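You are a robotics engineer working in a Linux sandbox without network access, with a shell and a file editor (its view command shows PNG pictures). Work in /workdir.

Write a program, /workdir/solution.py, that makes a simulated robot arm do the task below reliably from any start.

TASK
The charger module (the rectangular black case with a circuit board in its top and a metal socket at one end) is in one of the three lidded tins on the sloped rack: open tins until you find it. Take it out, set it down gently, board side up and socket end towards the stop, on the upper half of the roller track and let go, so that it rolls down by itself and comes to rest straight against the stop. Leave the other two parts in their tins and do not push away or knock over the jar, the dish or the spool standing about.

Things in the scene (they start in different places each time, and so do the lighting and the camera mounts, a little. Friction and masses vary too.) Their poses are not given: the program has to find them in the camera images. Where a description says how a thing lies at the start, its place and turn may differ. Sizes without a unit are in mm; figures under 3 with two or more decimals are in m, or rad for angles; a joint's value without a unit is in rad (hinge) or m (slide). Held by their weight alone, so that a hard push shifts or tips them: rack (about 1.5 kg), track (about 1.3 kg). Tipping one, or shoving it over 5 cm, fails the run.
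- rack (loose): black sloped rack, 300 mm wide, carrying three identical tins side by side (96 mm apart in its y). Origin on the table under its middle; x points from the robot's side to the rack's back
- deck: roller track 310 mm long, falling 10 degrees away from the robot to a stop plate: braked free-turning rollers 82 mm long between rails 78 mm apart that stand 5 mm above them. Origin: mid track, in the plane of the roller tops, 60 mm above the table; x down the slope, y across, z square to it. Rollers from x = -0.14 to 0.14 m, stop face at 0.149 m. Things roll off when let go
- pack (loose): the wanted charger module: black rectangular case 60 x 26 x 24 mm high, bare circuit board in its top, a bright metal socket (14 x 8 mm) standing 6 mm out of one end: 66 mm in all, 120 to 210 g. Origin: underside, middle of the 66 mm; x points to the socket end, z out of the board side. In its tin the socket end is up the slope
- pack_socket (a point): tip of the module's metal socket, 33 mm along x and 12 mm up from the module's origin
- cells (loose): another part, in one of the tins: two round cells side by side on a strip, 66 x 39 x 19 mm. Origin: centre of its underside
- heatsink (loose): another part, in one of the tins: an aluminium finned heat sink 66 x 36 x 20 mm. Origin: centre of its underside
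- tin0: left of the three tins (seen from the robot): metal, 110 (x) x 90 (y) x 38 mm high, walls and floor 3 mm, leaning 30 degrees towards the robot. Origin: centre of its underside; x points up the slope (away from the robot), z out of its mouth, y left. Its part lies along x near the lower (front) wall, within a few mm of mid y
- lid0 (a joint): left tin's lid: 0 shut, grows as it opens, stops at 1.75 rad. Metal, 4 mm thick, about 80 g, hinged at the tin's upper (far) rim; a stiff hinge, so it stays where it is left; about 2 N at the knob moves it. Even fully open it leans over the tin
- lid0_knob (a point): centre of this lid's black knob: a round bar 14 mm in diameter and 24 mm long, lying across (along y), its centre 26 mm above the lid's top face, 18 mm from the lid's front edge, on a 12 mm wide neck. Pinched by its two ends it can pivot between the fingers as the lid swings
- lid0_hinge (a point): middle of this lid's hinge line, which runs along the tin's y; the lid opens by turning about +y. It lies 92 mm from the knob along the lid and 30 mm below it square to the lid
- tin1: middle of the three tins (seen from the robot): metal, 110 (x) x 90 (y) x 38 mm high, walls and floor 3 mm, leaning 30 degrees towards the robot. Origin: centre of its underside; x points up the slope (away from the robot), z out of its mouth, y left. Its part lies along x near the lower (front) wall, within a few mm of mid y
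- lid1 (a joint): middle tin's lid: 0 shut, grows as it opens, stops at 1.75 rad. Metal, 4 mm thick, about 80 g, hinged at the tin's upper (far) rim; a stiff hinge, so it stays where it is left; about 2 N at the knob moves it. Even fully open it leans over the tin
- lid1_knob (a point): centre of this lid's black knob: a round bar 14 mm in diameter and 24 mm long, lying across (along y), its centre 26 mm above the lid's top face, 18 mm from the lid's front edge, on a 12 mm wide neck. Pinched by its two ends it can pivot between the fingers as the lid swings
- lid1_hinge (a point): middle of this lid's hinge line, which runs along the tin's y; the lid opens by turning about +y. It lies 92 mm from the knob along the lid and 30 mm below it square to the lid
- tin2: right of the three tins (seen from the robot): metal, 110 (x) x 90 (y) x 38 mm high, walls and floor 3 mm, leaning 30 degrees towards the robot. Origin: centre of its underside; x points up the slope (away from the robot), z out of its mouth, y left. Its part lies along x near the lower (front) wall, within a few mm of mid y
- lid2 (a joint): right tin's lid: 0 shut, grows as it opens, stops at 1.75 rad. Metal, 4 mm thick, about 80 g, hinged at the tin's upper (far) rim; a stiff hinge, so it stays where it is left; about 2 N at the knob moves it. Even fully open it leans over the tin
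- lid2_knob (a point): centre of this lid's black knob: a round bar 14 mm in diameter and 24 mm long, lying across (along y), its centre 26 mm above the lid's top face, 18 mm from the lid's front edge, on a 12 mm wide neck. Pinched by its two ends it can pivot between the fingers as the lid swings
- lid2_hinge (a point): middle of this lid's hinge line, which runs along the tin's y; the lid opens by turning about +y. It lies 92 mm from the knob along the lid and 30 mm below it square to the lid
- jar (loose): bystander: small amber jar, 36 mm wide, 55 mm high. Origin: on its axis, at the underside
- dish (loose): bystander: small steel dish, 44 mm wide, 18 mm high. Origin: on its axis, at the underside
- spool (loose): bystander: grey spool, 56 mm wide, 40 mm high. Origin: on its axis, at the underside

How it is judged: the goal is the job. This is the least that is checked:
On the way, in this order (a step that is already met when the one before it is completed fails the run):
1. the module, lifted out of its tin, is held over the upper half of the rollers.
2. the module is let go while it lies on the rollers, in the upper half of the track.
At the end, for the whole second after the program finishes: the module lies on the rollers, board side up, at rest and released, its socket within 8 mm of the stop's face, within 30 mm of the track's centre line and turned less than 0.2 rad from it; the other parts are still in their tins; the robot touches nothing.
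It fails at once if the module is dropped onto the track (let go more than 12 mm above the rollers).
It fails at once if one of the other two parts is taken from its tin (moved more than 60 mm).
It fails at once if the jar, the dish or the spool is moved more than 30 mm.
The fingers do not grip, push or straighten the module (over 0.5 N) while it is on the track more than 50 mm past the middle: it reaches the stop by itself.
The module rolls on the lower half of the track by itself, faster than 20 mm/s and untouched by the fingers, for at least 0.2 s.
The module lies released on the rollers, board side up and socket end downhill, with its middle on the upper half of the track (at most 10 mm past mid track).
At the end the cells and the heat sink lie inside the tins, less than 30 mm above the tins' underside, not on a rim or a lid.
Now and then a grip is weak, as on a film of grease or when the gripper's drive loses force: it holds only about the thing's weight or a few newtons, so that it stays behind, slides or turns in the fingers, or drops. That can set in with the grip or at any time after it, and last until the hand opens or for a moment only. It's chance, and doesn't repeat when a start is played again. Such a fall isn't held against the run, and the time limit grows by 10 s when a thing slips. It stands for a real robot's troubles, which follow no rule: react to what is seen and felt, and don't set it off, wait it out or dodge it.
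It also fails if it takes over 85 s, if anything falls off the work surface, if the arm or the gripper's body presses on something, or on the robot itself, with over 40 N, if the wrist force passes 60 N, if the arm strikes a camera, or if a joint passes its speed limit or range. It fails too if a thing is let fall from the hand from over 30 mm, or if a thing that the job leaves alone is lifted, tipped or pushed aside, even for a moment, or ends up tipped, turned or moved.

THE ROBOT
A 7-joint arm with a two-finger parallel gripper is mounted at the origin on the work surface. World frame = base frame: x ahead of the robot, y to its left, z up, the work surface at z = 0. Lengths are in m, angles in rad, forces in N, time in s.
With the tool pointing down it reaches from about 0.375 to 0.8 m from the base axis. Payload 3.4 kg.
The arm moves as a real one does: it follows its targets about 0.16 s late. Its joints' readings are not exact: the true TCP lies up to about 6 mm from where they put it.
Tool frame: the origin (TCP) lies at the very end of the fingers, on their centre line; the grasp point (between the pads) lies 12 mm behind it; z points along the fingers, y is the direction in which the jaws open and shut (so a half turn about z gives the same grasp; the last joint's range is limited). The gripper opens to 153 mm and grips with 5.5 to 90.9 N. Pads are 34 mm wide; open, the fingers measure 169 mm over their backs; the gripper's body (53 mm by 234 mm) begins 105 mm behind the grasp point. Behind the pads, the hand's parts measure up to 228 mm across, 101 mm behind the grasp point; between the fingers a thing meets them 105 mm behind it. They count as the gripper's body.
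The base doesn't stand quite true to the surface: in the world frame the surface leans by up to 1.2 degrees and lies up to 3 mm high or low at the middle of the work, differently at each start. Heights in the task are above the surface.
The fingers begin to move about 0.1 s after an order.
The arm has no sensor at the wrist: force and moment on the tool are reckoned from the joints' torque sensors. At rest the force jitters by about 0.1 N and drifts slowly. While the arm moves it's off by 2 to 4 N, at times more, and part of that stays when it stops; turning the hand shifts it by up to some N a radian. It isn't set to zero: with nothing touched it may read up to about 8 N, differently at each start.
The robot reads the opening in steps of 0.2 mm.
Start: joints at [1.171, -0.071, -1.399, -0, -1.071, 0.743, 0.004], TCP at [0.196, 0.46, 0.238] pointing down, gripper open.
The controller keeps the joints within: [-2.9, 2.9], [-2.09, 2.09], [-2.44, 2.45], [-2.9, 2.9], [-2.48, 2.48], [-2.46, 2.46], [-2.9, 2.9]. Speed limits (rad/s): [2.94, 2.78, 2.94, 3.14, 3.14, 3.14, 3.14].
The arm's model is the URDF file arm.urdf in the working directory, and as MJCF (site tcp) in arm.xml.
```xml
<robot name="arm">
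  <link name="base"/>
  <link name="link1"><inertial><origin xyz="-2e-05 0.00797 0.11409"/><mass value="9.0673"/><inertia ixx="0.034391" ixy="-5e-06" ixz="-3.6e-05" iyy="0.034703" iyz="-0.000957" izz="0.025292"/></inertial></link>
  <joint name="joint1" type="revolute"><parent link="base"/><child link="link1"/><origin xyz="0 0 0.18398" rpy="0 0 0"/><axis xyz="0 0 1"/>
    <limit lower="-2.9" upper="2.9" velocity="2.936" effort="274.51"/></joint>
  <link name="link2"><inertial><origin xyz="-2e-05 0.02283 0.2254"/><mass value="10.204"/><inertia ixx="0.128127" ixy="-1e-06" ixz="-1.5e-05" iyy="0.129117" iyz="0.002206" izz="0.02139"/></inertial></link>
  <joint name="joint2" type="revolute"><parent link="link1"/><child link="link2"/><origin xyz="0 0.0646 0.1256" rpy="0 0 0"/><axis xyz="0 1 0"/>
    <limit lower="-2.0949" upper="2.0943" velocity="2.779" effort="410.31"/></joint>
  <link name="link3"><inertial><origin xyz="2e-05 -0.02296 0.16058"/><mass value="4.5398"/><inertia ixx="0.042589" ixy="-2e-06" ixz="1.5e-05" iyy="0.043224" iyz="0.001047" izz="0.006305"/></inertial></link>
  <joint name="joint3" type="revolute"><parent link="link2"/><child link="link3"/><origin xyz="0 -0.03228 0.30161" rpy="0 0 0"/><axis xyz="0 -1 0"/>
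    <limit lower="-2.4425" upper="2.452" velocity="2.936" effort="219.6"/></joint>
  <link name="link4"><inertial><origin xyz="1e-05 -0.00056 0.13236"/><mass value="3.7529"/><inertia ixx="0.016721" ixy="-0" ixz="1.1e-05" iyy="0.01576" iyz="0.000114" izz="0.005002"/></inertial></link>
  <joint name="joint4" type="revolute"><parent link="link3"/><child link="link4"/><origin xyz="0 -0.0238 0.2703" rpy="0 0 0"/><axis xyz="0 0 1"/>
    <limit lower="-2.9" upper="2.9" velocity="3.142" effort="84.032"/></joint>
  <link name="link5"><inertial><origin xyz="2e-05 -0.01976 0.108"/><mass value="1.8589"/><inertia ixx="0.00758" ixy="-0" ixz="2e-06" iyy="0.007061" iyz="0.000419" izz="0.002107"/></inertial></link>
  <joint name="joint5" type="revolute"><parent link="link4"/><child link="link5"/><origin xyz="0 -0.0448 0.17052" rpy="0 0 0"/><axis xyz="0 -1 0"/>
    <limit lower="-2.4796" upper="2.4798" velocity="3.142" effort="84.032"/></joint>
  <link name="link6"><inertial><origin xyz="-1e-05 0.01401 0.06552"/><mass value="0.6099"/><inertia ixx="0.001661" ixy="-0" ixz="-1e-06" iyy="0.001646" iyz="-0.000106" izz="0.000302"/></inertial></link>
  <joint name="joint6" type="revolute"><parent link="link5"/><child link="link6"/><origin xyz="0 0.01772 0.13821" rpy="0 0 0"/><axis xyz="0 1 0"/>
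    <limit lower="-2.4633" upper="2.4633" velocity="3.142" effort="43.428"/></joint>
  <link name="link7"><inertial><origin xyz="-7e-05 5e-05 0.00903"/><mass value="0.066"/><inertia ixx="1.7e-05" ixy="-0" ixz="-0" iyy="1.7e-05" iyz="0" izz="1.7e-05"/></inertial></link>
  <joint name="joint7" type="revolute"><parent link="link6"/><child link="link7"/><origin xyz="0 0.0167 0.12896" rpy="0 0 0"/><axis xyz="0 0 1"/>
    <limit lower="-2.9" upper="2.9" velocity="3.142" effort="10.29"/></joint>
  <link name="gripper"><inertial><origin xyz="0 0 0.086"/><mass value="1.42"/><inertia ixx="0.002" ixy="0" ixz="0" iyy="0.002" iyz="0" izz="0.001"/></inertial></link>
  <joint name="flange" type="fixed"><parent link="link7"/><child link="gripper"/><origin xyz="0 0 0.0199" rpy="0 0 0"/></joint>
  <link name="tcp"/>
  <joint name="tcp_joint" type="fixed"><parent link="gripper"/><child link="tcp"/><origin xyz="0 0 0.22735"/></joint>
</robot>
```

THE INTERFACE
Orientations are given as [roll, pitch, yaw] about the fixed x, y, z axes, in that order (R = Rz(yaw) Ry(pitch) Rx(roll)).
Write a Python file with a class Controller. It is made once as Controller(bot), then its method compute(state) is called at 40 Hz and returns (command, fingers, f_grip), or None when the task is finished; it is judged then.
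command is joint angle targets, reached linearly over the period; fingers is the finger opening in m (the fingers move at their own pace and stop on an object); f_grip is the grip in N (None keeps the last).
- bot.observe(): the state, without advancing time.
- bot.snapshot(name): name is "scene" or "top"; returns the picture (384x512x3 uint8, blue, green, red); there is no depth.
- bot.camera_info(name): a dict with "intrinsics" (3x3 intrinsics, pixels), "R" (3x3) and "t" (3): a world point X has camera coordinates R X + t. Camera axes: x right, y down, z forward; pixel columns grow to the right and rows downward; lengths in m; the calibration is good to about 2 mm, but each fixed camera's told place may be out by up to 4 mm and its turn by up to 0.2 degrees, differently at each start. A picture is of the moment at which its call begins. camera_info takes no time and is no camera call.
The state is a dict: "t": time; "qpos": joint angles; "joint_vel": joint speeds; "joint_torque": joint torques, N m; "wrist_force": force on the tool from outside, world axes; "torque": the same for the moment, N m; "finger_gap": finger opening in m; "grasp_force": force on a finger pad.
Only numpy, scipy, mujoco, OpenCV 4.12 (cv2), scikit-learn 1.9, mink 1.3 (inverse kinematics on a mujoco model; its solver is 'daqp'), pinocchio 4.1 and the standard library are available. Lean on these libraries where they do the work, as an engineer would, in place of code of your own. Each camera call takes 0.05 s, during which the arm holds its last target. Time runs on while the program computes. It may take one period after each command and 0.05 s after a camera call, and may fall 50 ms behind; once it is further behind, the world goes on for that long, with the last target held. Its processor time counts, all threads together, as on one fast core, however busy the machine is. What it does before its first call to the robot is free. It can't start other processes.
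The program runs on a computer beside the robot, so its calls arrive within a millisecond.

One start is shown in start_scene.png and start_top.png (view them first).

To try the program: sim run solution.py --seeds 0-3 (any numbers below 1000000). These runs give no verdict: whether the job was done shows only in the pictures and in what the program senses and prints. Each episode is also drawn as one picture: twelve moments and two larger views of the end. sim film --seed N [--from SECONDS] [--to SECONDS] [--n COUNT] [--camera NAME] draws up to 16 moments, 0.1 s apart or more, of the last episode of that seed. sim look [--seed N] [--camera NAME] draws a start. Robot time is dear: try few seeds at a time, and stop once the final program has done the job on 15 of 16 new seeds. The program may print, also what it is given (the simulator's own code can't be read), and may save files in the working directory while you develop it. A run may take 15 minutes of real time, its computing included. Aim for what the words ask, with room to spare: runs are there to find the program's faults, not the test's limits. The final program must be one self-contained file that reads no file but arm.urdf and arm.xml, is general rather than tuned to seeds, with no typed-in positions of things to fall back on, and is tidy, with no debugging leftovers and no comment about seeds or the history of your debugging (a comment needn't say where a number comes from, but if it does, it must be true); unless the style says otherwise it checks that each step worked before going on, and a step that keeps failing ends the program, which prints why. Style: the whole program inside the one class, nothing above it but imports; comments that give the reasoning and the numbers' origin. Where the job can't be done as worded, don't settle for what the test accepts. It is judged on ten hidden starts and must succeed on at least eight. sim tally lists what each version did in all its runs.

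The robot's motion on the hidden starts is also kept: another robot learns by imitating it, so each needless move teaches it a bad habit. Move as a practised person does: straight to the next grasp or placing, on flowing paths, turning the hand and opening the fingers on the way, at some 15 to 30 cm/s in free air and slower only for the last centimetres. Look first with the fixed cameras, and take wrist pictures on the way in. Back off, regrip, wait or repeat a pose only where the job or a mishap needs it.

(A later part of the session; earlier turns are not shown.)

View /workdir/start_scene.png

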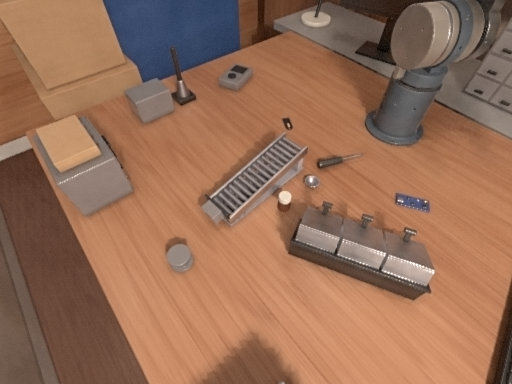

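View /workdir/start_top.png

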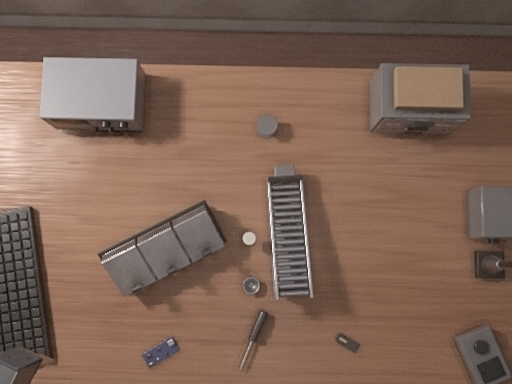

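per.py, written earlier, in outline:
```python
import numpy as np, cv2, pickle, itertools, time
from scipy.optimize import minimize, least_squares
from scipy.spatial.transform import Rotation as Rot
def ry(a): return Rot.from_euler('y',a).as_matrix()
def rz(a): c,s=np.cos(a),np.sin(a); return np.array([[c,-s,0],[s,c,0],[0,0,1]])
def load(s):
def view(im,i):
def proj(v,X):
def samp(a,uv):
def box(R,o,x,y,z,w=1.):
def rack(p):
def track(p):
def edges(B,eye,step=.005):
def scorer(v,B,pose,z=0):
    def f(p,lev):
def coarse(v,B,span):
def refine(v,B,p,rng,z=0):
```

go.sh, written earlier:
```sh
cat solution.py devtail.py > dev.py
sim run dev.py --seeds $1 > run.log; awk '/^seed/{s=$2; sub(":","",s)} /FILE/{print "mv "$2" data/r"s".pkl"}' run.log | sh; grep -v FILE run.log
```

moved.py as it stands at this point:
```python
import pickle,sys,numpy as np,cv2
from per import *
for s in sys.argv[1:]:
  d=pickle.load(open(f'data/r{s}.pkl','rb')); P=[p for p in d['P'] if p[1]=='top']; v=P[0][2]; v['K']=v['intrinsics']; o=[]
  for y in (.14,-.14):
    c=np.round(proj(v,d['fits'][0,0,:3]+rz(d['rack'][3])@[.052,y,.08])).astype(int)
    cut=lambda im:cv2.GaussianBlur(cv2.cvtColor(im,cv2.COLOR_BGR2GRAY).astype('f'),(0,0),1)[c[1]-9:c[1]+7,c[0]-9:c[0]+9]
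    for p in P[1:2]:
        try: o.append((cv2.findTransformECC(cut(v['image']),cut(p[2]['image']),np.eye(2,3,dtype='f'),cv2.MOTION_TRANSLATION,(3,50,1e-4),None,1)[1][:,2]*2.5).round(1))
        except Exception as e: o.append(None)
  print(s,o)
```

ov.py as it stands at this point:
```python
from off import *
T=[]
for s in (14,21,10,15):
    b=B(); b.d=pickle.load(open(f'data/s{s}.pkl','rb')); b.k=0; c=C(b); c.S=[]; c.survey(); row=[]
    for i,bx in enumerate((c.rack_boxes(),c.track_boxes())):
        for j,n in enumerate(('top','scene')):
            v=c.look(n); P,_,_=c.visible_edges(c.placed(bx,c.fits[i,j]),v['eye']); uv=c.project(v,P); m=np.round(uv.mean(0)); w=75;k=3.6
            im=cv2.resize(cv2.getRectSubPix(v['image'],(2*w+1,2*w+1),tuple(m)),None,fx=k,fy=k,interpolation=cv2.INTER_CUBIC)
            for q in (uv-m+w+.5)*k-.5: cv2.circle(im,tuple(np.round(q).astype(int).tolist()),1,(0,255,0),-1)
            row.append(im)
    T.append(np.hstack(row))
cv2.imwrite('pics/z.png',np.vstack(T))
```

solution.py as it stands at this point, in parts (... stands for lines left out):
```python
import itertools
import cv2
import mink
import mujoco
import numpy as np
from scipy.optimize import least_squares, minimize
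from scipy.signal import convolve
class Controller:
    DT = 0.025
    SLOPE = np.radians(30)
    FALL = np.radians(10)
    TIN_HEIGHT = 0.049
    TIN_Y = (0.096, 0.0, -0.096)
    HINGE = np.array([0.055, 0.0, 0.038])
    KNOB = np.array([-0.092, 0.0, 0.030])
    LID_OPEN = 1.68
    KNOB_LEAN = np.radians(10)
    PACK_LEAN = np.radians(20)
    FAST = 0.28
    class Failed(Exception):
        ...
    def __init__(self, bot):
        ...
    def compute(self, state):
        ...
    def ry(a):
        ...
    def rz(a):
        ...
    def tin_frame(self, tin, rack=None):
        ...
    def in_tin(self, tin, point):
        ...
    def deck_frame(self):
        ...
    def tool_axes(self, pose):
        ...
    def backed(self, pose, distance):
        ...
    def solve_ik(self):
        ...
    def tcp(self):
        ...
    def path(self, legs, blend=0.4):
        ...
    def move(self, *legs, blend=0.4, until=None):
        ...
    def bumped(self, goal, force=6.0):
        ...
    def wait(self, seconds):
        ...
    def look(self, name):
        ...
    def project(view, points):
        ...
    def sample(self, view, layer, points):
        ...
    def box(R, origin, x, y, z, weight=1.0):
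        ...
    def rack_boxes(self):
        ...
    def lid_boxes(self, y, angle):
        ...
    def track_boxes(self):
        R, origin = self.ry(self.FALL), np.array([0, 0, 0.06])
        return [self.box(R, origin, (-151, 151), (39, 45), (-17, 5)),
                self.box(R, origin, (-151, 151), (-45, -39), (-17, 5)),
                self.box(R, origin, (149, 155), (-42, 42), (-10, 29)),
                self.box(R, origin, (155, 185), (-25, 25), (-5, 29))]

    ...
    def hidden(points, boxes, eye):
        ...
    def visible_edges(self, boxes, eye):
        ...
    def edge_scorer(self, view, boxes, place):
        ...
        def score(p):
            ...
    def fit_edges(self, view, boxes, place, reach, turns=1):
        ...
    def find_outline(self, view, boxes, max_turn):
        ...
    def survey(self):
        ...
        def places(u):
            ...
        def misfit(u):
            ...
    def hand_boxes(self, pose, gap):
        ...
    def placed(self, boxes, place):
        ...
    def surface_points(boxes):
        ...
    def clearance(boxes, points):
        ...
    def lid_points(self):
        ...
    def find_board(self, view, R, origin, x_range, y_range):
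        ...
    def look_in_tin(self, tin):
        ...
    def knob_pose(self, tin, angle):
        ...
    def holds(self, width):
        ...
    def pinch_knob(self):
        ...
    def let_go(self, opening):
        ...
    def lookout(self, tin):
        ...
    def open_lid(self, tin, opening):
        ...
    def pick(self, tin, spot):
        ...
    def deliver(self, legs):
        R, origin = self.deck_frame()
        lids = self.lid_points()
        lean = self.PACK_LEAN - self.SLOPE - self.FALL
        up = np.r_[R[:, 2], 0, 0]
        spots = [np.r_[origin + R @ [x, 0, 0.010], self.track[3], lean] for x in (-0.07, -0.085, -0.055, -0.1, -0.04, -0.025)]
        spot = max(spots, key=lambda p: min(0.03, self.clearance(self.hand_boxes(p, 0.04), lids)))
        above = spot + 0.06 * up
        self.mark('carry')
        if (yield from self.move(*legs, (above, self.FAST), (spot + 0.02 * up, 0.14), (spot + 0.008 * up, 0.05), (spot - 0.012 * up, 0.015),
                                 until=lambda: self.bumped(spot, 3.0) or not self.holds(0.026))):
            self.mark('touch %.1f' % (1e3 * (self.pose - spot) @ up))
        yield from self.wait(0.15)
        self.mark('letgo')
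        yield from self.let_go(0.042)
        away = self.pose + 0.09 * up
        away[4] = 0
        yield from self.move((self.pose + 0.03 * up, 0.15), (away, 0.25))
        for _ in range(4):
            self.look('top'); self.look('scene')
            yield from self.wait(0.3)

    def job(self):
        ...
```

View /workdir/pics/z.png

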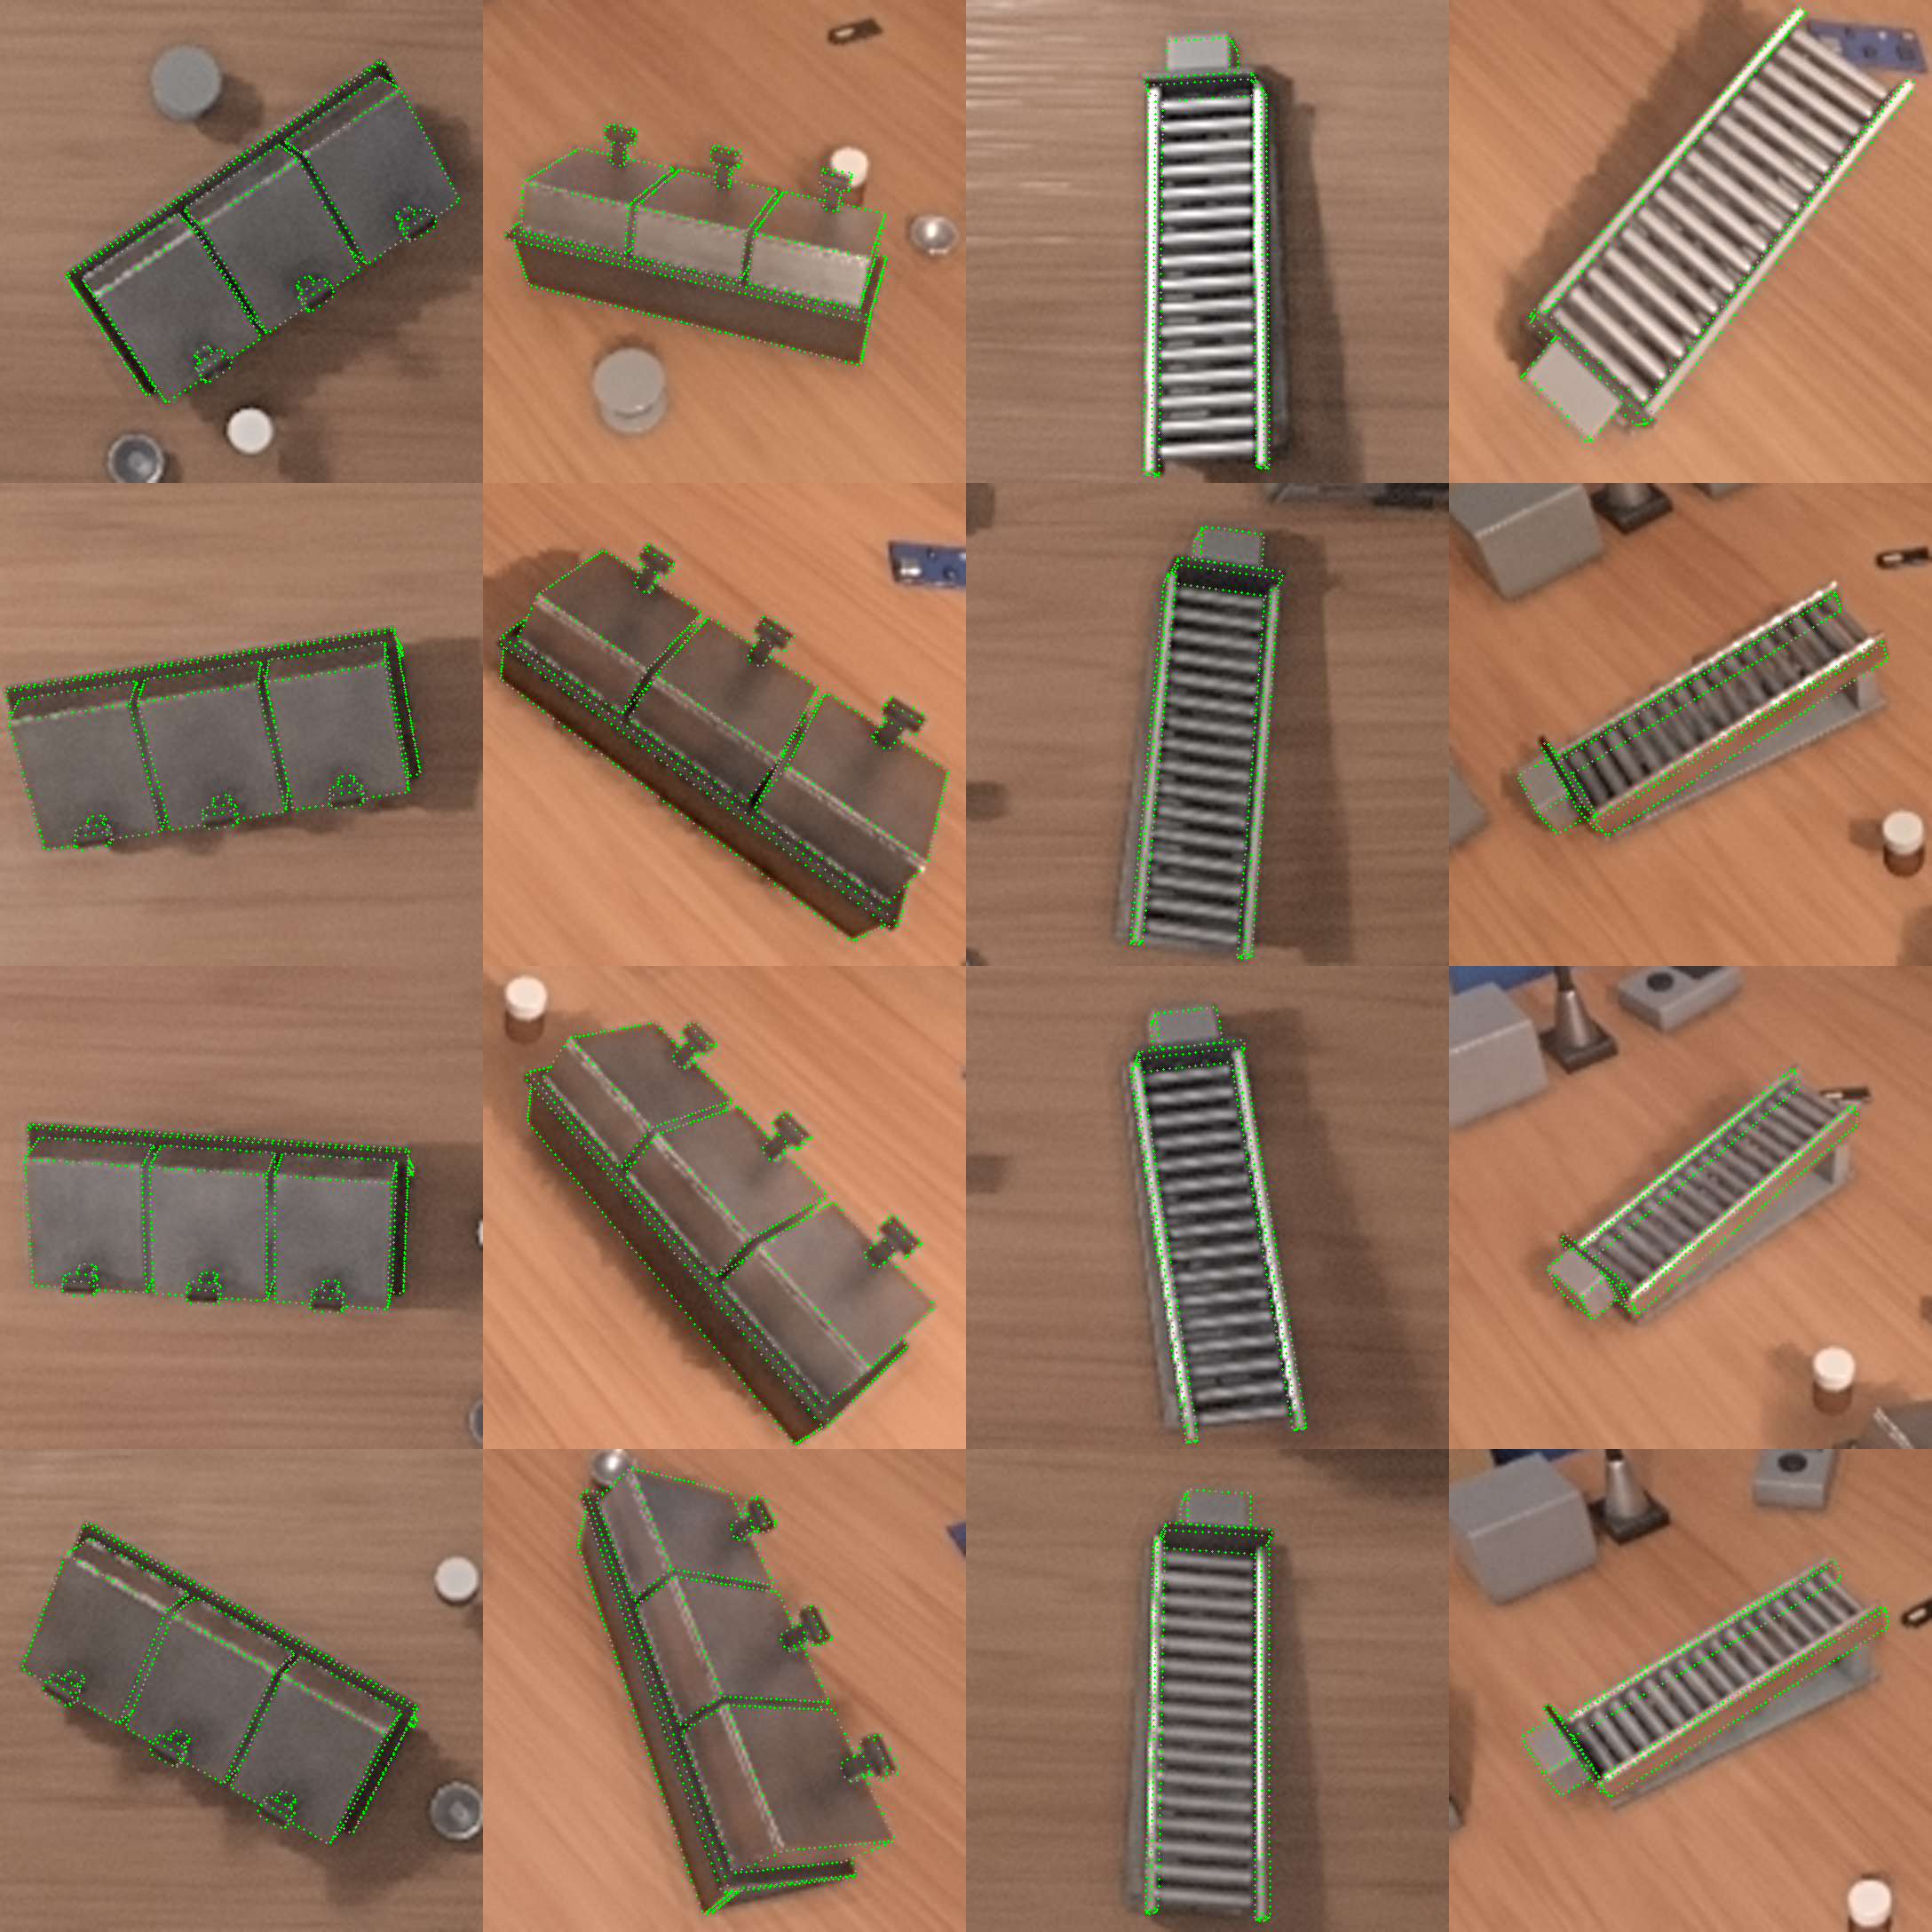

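```bash
cd /workdir; python - <<'E'
s=open('solution.py').read()
s=s.replace('''                self.box(R, origin, (149, 155), (-42''','''                self.box(R, origin, (-147, 147), (-39, 39), (-16, -1), 0),
                self.box(R, origin, (149, 155), (-42''')
s=s.replace("[x, 0, 0.010]","[x, 0, 0.012]").replace("(spot + 0.008 * up, 0.05), (spot - 0.012 * up, 0.015)","(spot + 0.007 * up, 0.05), (spot - 0.012 * up, 0.011)")
s=s.replace("range(4):\n            self.look","range(2):\n            self.look")
open('solution.py','w').write(s)
E
sh go.sh 2-9
```

```text
seed 2: ran (21.01 s, 0.33 s of it while the program computed)
  peaks (forces smoothed over 0.04 s; joint_speed as a share of its limit): {'wrist_N': 10.66, 'joint_speed': 0.39}
  printed:
    3.26 centre -5.1 -0.0054
    6.71 lid 1.65 moved [ 0.0007  0.0011  0.     -0.0118]
    8.53 centre 2.7 0.0023
    11.76 lid 1.65 moved [ 0.0017  0.0019  0.     -0.0043]
    11.76 board 234 [-0.052 -0.012] [-0.016  0.016] [-0.0333  0.0012]
    17.68 touch -0.1
seed 3: ran (15.41 s, 0.28 s of it while the program computed)
  peaks (forces smoothed over 0.04 s; joint_speed as a share of its limit): {'wrist_N': 11.37, 'joint_speed': 0.61}
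  printed:
    4.21 centre -2.8 -0.0013
    7.38 lid 1.16 moved [ 0.0007  0.0007  0.     -0.0097]
    7.38 board 377 [-0.05  -0.014] [0.008 0.014] [-0.0206  0.0004]
    12.08 touch 1.2
seed 4: ran (20.39 s, 0.34 s of it while the program computed)
  peaks (forces smoothed over 0.04 s; joint_speed as a share of its limit): {'wrist_N': 13.96, 'joint_speed': 0.5}
  printed:
    3.16 centre -2.9 -0.0032
    6.46 lid 1.68 moved [-0.0002 -0.0001  0.     -0.0021]
    11.26 lid 1.68 moved [-0.0002 -0.0002  0.      0.0038]
    11.26 board 226 [-0.048 -0.006] [0.006 0.014] [-0.0216  0.0046]
    17.07 touch 5.0
seed 5: ran (26.62 s, 0.39 s of it while the program computed)
  peaks (forces smoothed over 0.04 s; joint_speed as a share of its limit): {'wrist_N': 12.58, 'joint_speed': 0.45}
  printed:
    4.16 centre -4.0 -0.0032
    7.46 lid 1.68 moved [-0.0005 -0.0002  0.     -0.0012]
    9.33 centre 4.1 0.0016
    12.53 lid 1.68 moved [ 0.0007  0.0018  0.     -0.0103]
    14.29 centre 5.2 0.0034
    17.59 lid 1.65 moved [0.0011 0.0015 0.     0.0026]
    17.59 board 209 [-0.05  -0.006] [0.002 0.016] [-0.0279  0.0061]
    23.29 touch 4.1
seed 6: ran (20.02 s, 0.33 s of it while the program computed)
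  peaks (forces smoothed over 0.04 s; joint_speed as a share of its limit): {'wrist_N': 7.37, 'joint_speed': 0.46}
  printed:
    3.60 centre -2.9 -0.0028
    6.88 lid 1.68 moved [-0.      0.0005  0.      0.0064]
    11.68 lid 1.68 moved [-0.0009 -0.0002  0.      0.003 ]
    11.68 board 148 [-0.046 -0.006] [0.   0.01] [-0.0239  0.0032]
    16.70 touch 0.2
seed 7: ran (16.05 s, 0.28 s of it while the program computed)
  peaks (forces smoothed over 0.04 s; joint_speed as a share of its limit): {'wrist_N': 13.78, 'joint_speed': 0.46}
  printed:
    4.42 centre -3.0 -0.0013
    7.60 lid 1.72 moved [ 0.002   0.0011  0.     -0.0169]
    7.60 board 384 [-0.054 -0.016] [0.008 0.012] [-0.0231 -0.0013]
    12.72 touch 5.7
seed 8: ran (20.32 s, 0.34 s of it while the program computed)
  peaks (forces smoothed over 0.04 s; joint_speed as a share of its limit): {'wrist_N': 12.77, 'joint_speed': 0.48}
  printed:
    3.57 centre -3.9 -0.0017
    6.77 lid 1.68 moved [-0.0002 -0.0003  0.      0.0024]
    11.57 lid 1.65 moved [ 0.     -0.0004  0.      0.0029]
    11.57 board 368 [-0.052 -0.012] [0.006 0.016] [-0.0219  0.0032]
    16.99 touch 0.5
seed 9: ran (21.23 s, 0.36 s of it while the program computed)
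  peaks (forces smoothed over 0.04 s; joint_speed as a share of its limit): {'wrist_N': 11.58, 'joint_speed': 0.47}
  printed:
    4.00 centre -2.6 -0.0051
    7.45 lid 1.68 moved [-0.0002 -0.0001  0.      0.0051]
    12.25 lid 1.65 moved [-0.0001 -0.0012  0.      0.0094]
    12.25 board 271 [-0.05  -0.008] [0.004 0.016] [-0.0238  0.005 ]
    17.91 touch -3.5
seed 2 drawn, picture: /workdir/pics/film_38_2.png
seed 3 drawn, picture: /workdir/pics/film_38_3.png
seed 4 drawn, picture: /workdir/pics/film_38_4.png
seed 5 drawn, picture: /workdir/pics/film_38_5.png
seed 6 drawn, picture: /workdir/pics/film_38_6.png
seed 7 drawn, picture: /workdir/pics/film_38_7.png
seed 8 drawn, picture: /workdir/pics/film_38_8.png
seed 9 drawn, picture: /workdir/pics/film_38_9.png
8 run
```

```bash
cd /workdir; cat > hov.py <<'E'
import pickle,sys,numpy as np,cv2
from per import *
T=[]
def cut(v,X,w=70,h=55,k=3):
    v['K']=v['intrinsics']; c=proj(v,X)
    return cv2.resize(cv2.getRectSubPix(v['image'],(2*w,2*h),tuple(np.round(c)+.5)),None,fx=k,fy=k,interpolation=cv2.INTER_CUBIC)
for s in sys.argv[1:]:
    d=pickle.load(open(f'data/r{s}.pkl','rb')); tp=[m[0] for m in d['M'] if m[1]=='pick'][0]
    v=[p for p in d['P'] if p[1]=='top' and p[0]<=tp][-1][2]
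    a=cut(v,d['rack'][:3]+[-.02,0,.1]); cv2.putText(a,s,(5,25),0,1,(0,255,255),2)
    e=d['track'][:3]+rz(d['track'][3])@[.08,0,.05]
    T+=[a,cut(d['P'][-1][2],e,35,28,6)[:330]]
while len(T)%4: T.append(T[0]*0)
cv2.imwrite('pics/z.png',np.vstack([np.hstack(T[i:i+4]) for i in range(0,len(T),4)]))
E
python hov.py 0 1 2 3 4 5 6 7 8 9; python - <<'E'
import pickle,numpy as np
for s in range(10):
    d=pickle.load(open(f'/workdir/data/r{s}.pkl','rb')); M={m[1]:m[0] for m in d['M']}
    g=np.array([[l['grasp_force'],l['finger_gap']*1e3] for l in d['L'] if M['carry']<l['t']<M['letgo']]); print(s,g.min(0),g.max(0), np.min([l['qpos'] for l in d['L']],0).round(2))
E
```

View /workdir/pics/z.png

```text
0 [24.82463032 25.896     ] [24.97157604 25.896     ] [-0.3  -0.59 -2.06 -0.27 -1.15  0.19 -0.39]
1 [24.94452953 25.896     ] [24.97760832 25.896     ] [-0.79 -0.71 -2.12 -0.   -1.34  0.22 -1.15]
2 [24.60309505 26.145     ] [24.62958544 26.145     ] [-0.34 -0.37 -1.93 -0.33 -1.09  0.3  -0.16]
3 [24.89382327 25.896     ] [25.0316527 25.896    ] [-0.03 -0.51 -1.97 -0.02 -1.17  0.18 -0.03]
4 [24.97493237 25.896     ] [24.98395801 25.896     ] [-0.57 -0.28 -1.78 -0.14 -1.07  0.24 -0.44]
5 [24.98449355 25.896     ] [25.02272755 25.896     ] [-0.66 -0.69 -2.09 -0.12 -1.23  0.15 -0.3 ]
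6 [24.97481793 25.896     ] [25.00074059 25.896     ] [-0.19 -0.29 -1.8  -0.25 -1.07  0.26 -0.13]
7 [24.6601966 25.896    ] [24.9292016 26.145    ] [-0.21 -0.52 -2.   -0.14 -1.22  0.18  0.  ]
8 [24.9789083 25.896    ] [24.9914977 25.896    ] [-0.47 -0.48 -1.96 -0.15 -1.09  0.19 -0.42]
9 [24.83065009 25.896     ] [24.86110657 25.896     ] [-0.25 -0.55 -2.   -0.09 -1.18  0.17 -0.02]
```

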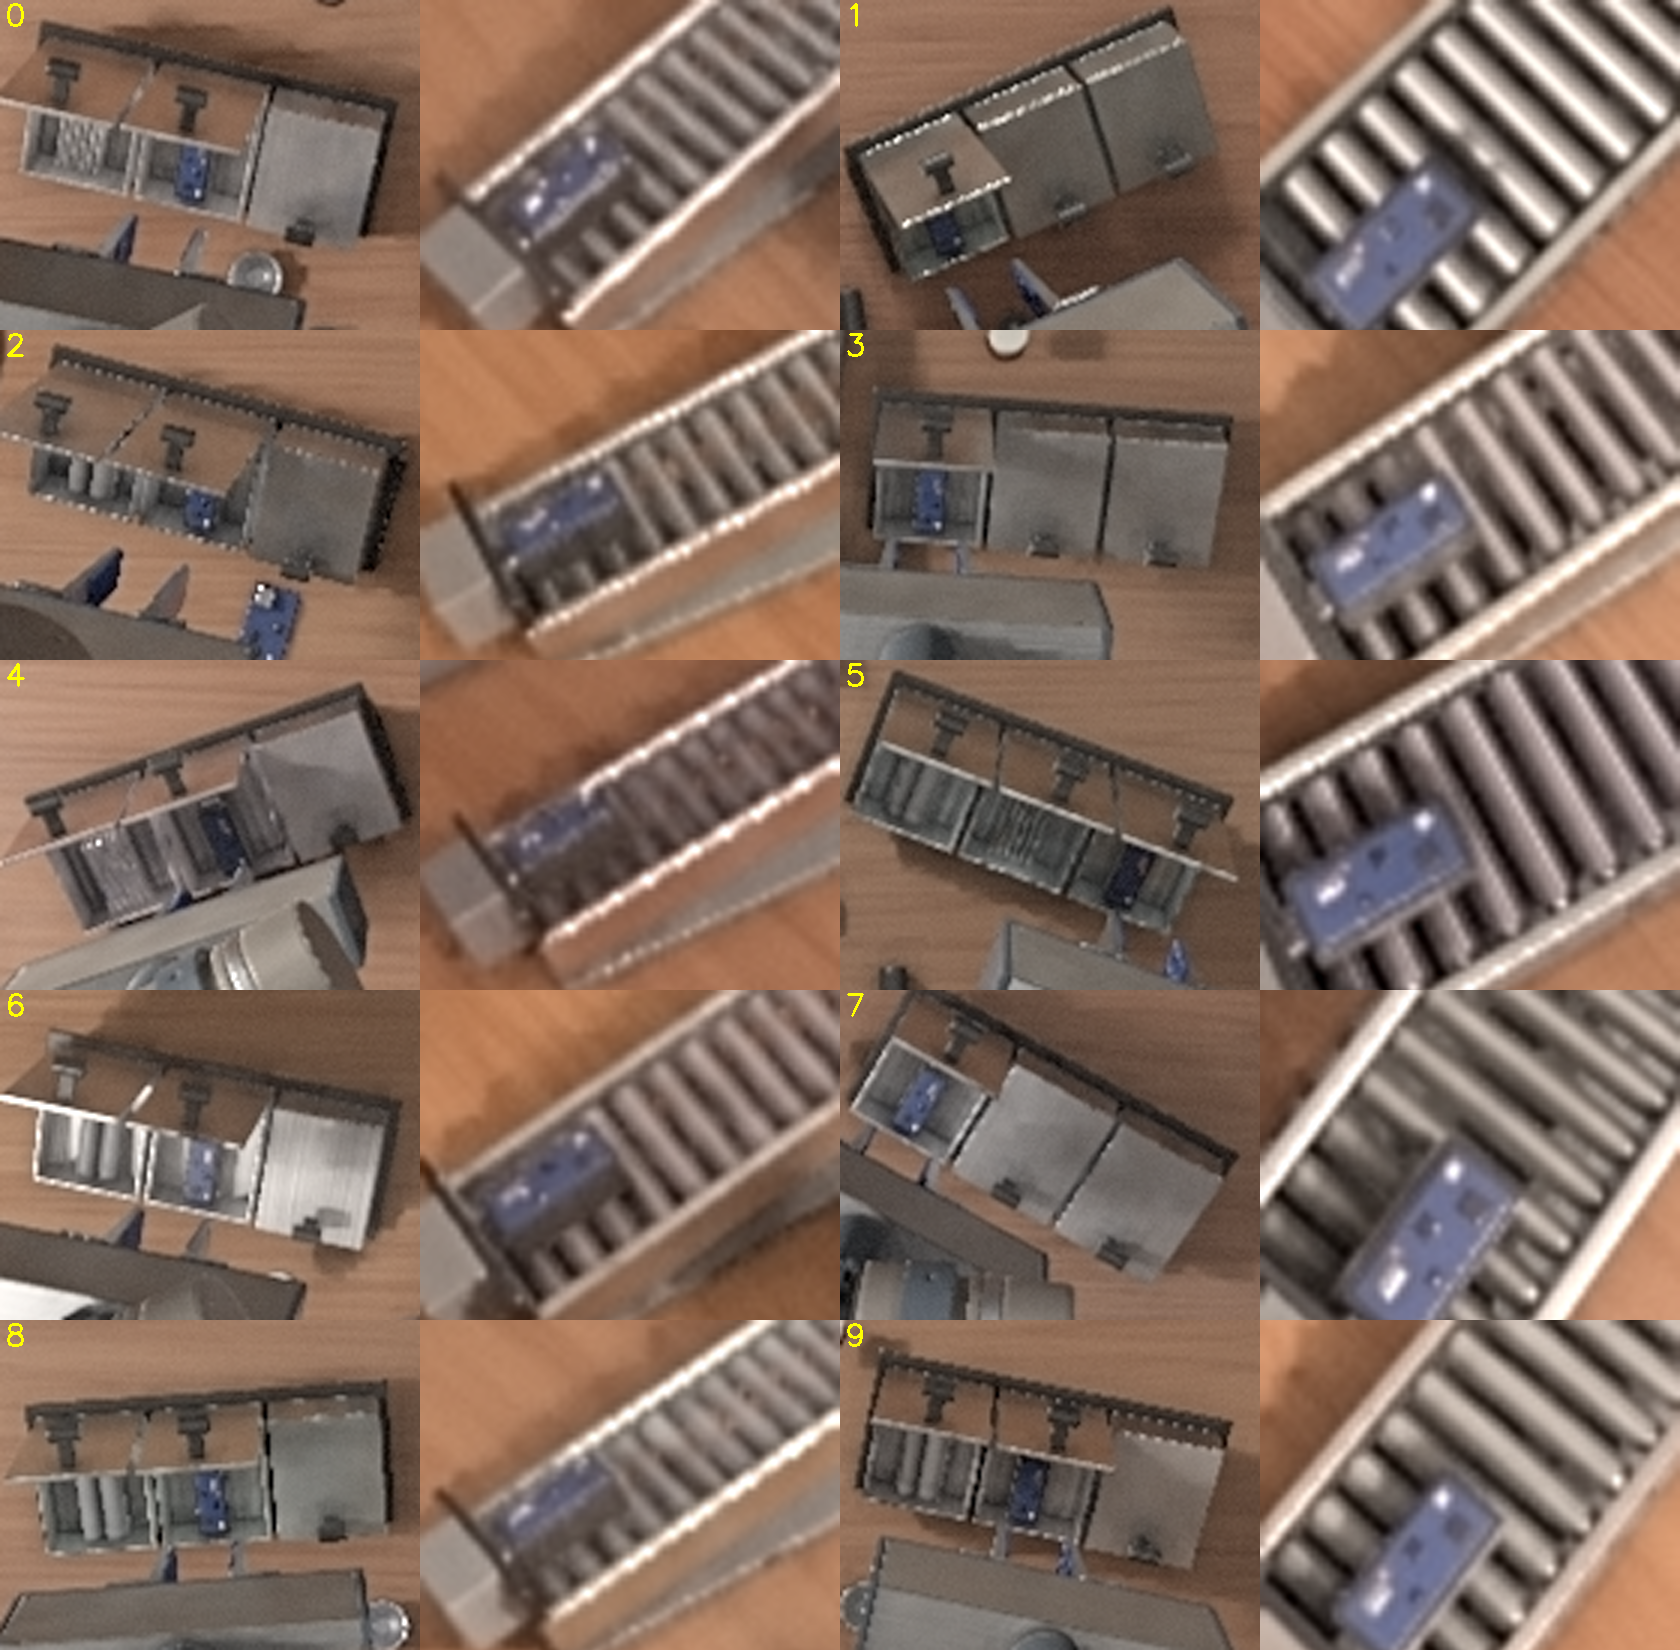

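```bash
cd /workdir; cat > blue.py <<'E'
import pickle,numpy as np,cv2
from solution import Controller
np.set_printoptions(linewidth=220,suppress=True,precision=3)
class B:
    def snapshot(s,n): return s.v['image']
    def camera_info(s,n): return s.v
for s in range(10):
    d=pickle.load(open(f'data/r{s}.pkl','rb')); tp=[m[0] for m in d['M'] if m[1]=='pick'][0]
    b=B(); c=Controller(b); P=[p for p in d['P'] if p[1]=='top' and 0<p[0]<=tp]
    for tin,p in enumerate(P):
        b.v=p[2]; v=c.look('top'); f=cv2.GaussianBlur(v['image'].astype('f'),(0,0),.8)+8
        x,y=np.meshgrid(np.arange(-50,0,2),np.arange(-38,39,2),indexing='ij'); R,o=c.tin_frame(tin,d['fits'][0,0])
        o_=[]
        for L in ((f[...,0]-f[...,2])/f.sum(2),(f[...,0]-f[...,1:].max(2))/f.sum(2)):
            W=c.sample(v,L,np.dstack([x,y,0*x+27])/1e3@R.T+o); o_.append(np.r_[np.median(W),np.sort(W.ravel())[[-200,-100,-50,-10]]])
        print(s,tin,'*' if p is P[-1] else ' ',*o_)
E
python blue.py
```

```text
0 0   [-0.026 -0.023 -0.021 -0.021 -0.02 ] [-0.026 -0.023 -0.021 -0.021 -0.02 ]
0 1 * [-0.02   0.062  0.107  0.128  0.139] [-0.02   0.057  0.087  0.103  0.111]
1 0 * [-0.017  0.028  0.066  0.084  0.102] [-0.019  0.024  0.057  0.072  0.085]
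2 0   [-0.017 -0.013 -0.011 -0.009 -0.007] [-0.017 -0.013 -0.011 -0.009 -0.007]
2 1 * [-0.008  0.041  0.085  0.112  0.136] [-0.008  0.037  0.07   0.091  0.107]
3 0 * [-0.007  0.073  0.118  0.14   0.159] [-0.007  0.059  0.092  0.108  0.121]
4 0   [-0.024 -0.02  -0.017 -0.015 -0.013] [-0.024 -0.02  -0.017 -0.015 -0.013]
4 1 * [-0.017  0.033  0.063  0.076  0.092] [-0.017  0.033  0.06   0.07   0.081]
5 0   [-0.006 -0.     0.001  0.003  0.004] [-0.007 -0.005 -0.004 -0.003 -0.001]
5 1   [-0.005 -0.     0.001  0.001  0.002] [-0.007 -0.005 -0.005 -0.004 -0.003]
5 2 * [-0.006  0.033  0.058  0.07   0.082] [-0.008  0.031  0.057  0.07   0.078]
6 0   [-0.019 -0.014 -0.013 -0.012 -0.011] [-0.019 -0.014 -0.013 -0.012 -0.011]
6 1 * [-0.016  0.026  0.04   0.048  0.055] [-0.016  0.026  0.039  0.046  0.051]
7 0 * [-0.     0.067  0.096  0.112  0.121] [-0.     0.057  0.079  0.091  0.097]
8 0   [-0.007 -0.005 -0.004 -0.004 -0.003] [-0.009 -0.006 -0.005 -0.005 -0.004]
8 1 * [-0.001  0.072  0.112  0.133  0.161] [-0.008  0.056  0.086  0.102  0.123]
9 0   [-0.031 -0.027 -0.025 -0.024 -0.023] [-0.031 -0.027 -0.025 -0.024 -0.023]
9 1 * [-0.031  0.052  0.087  0.107  0.117] [-0.031  0.05   0.076  0.089  0.096]
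```

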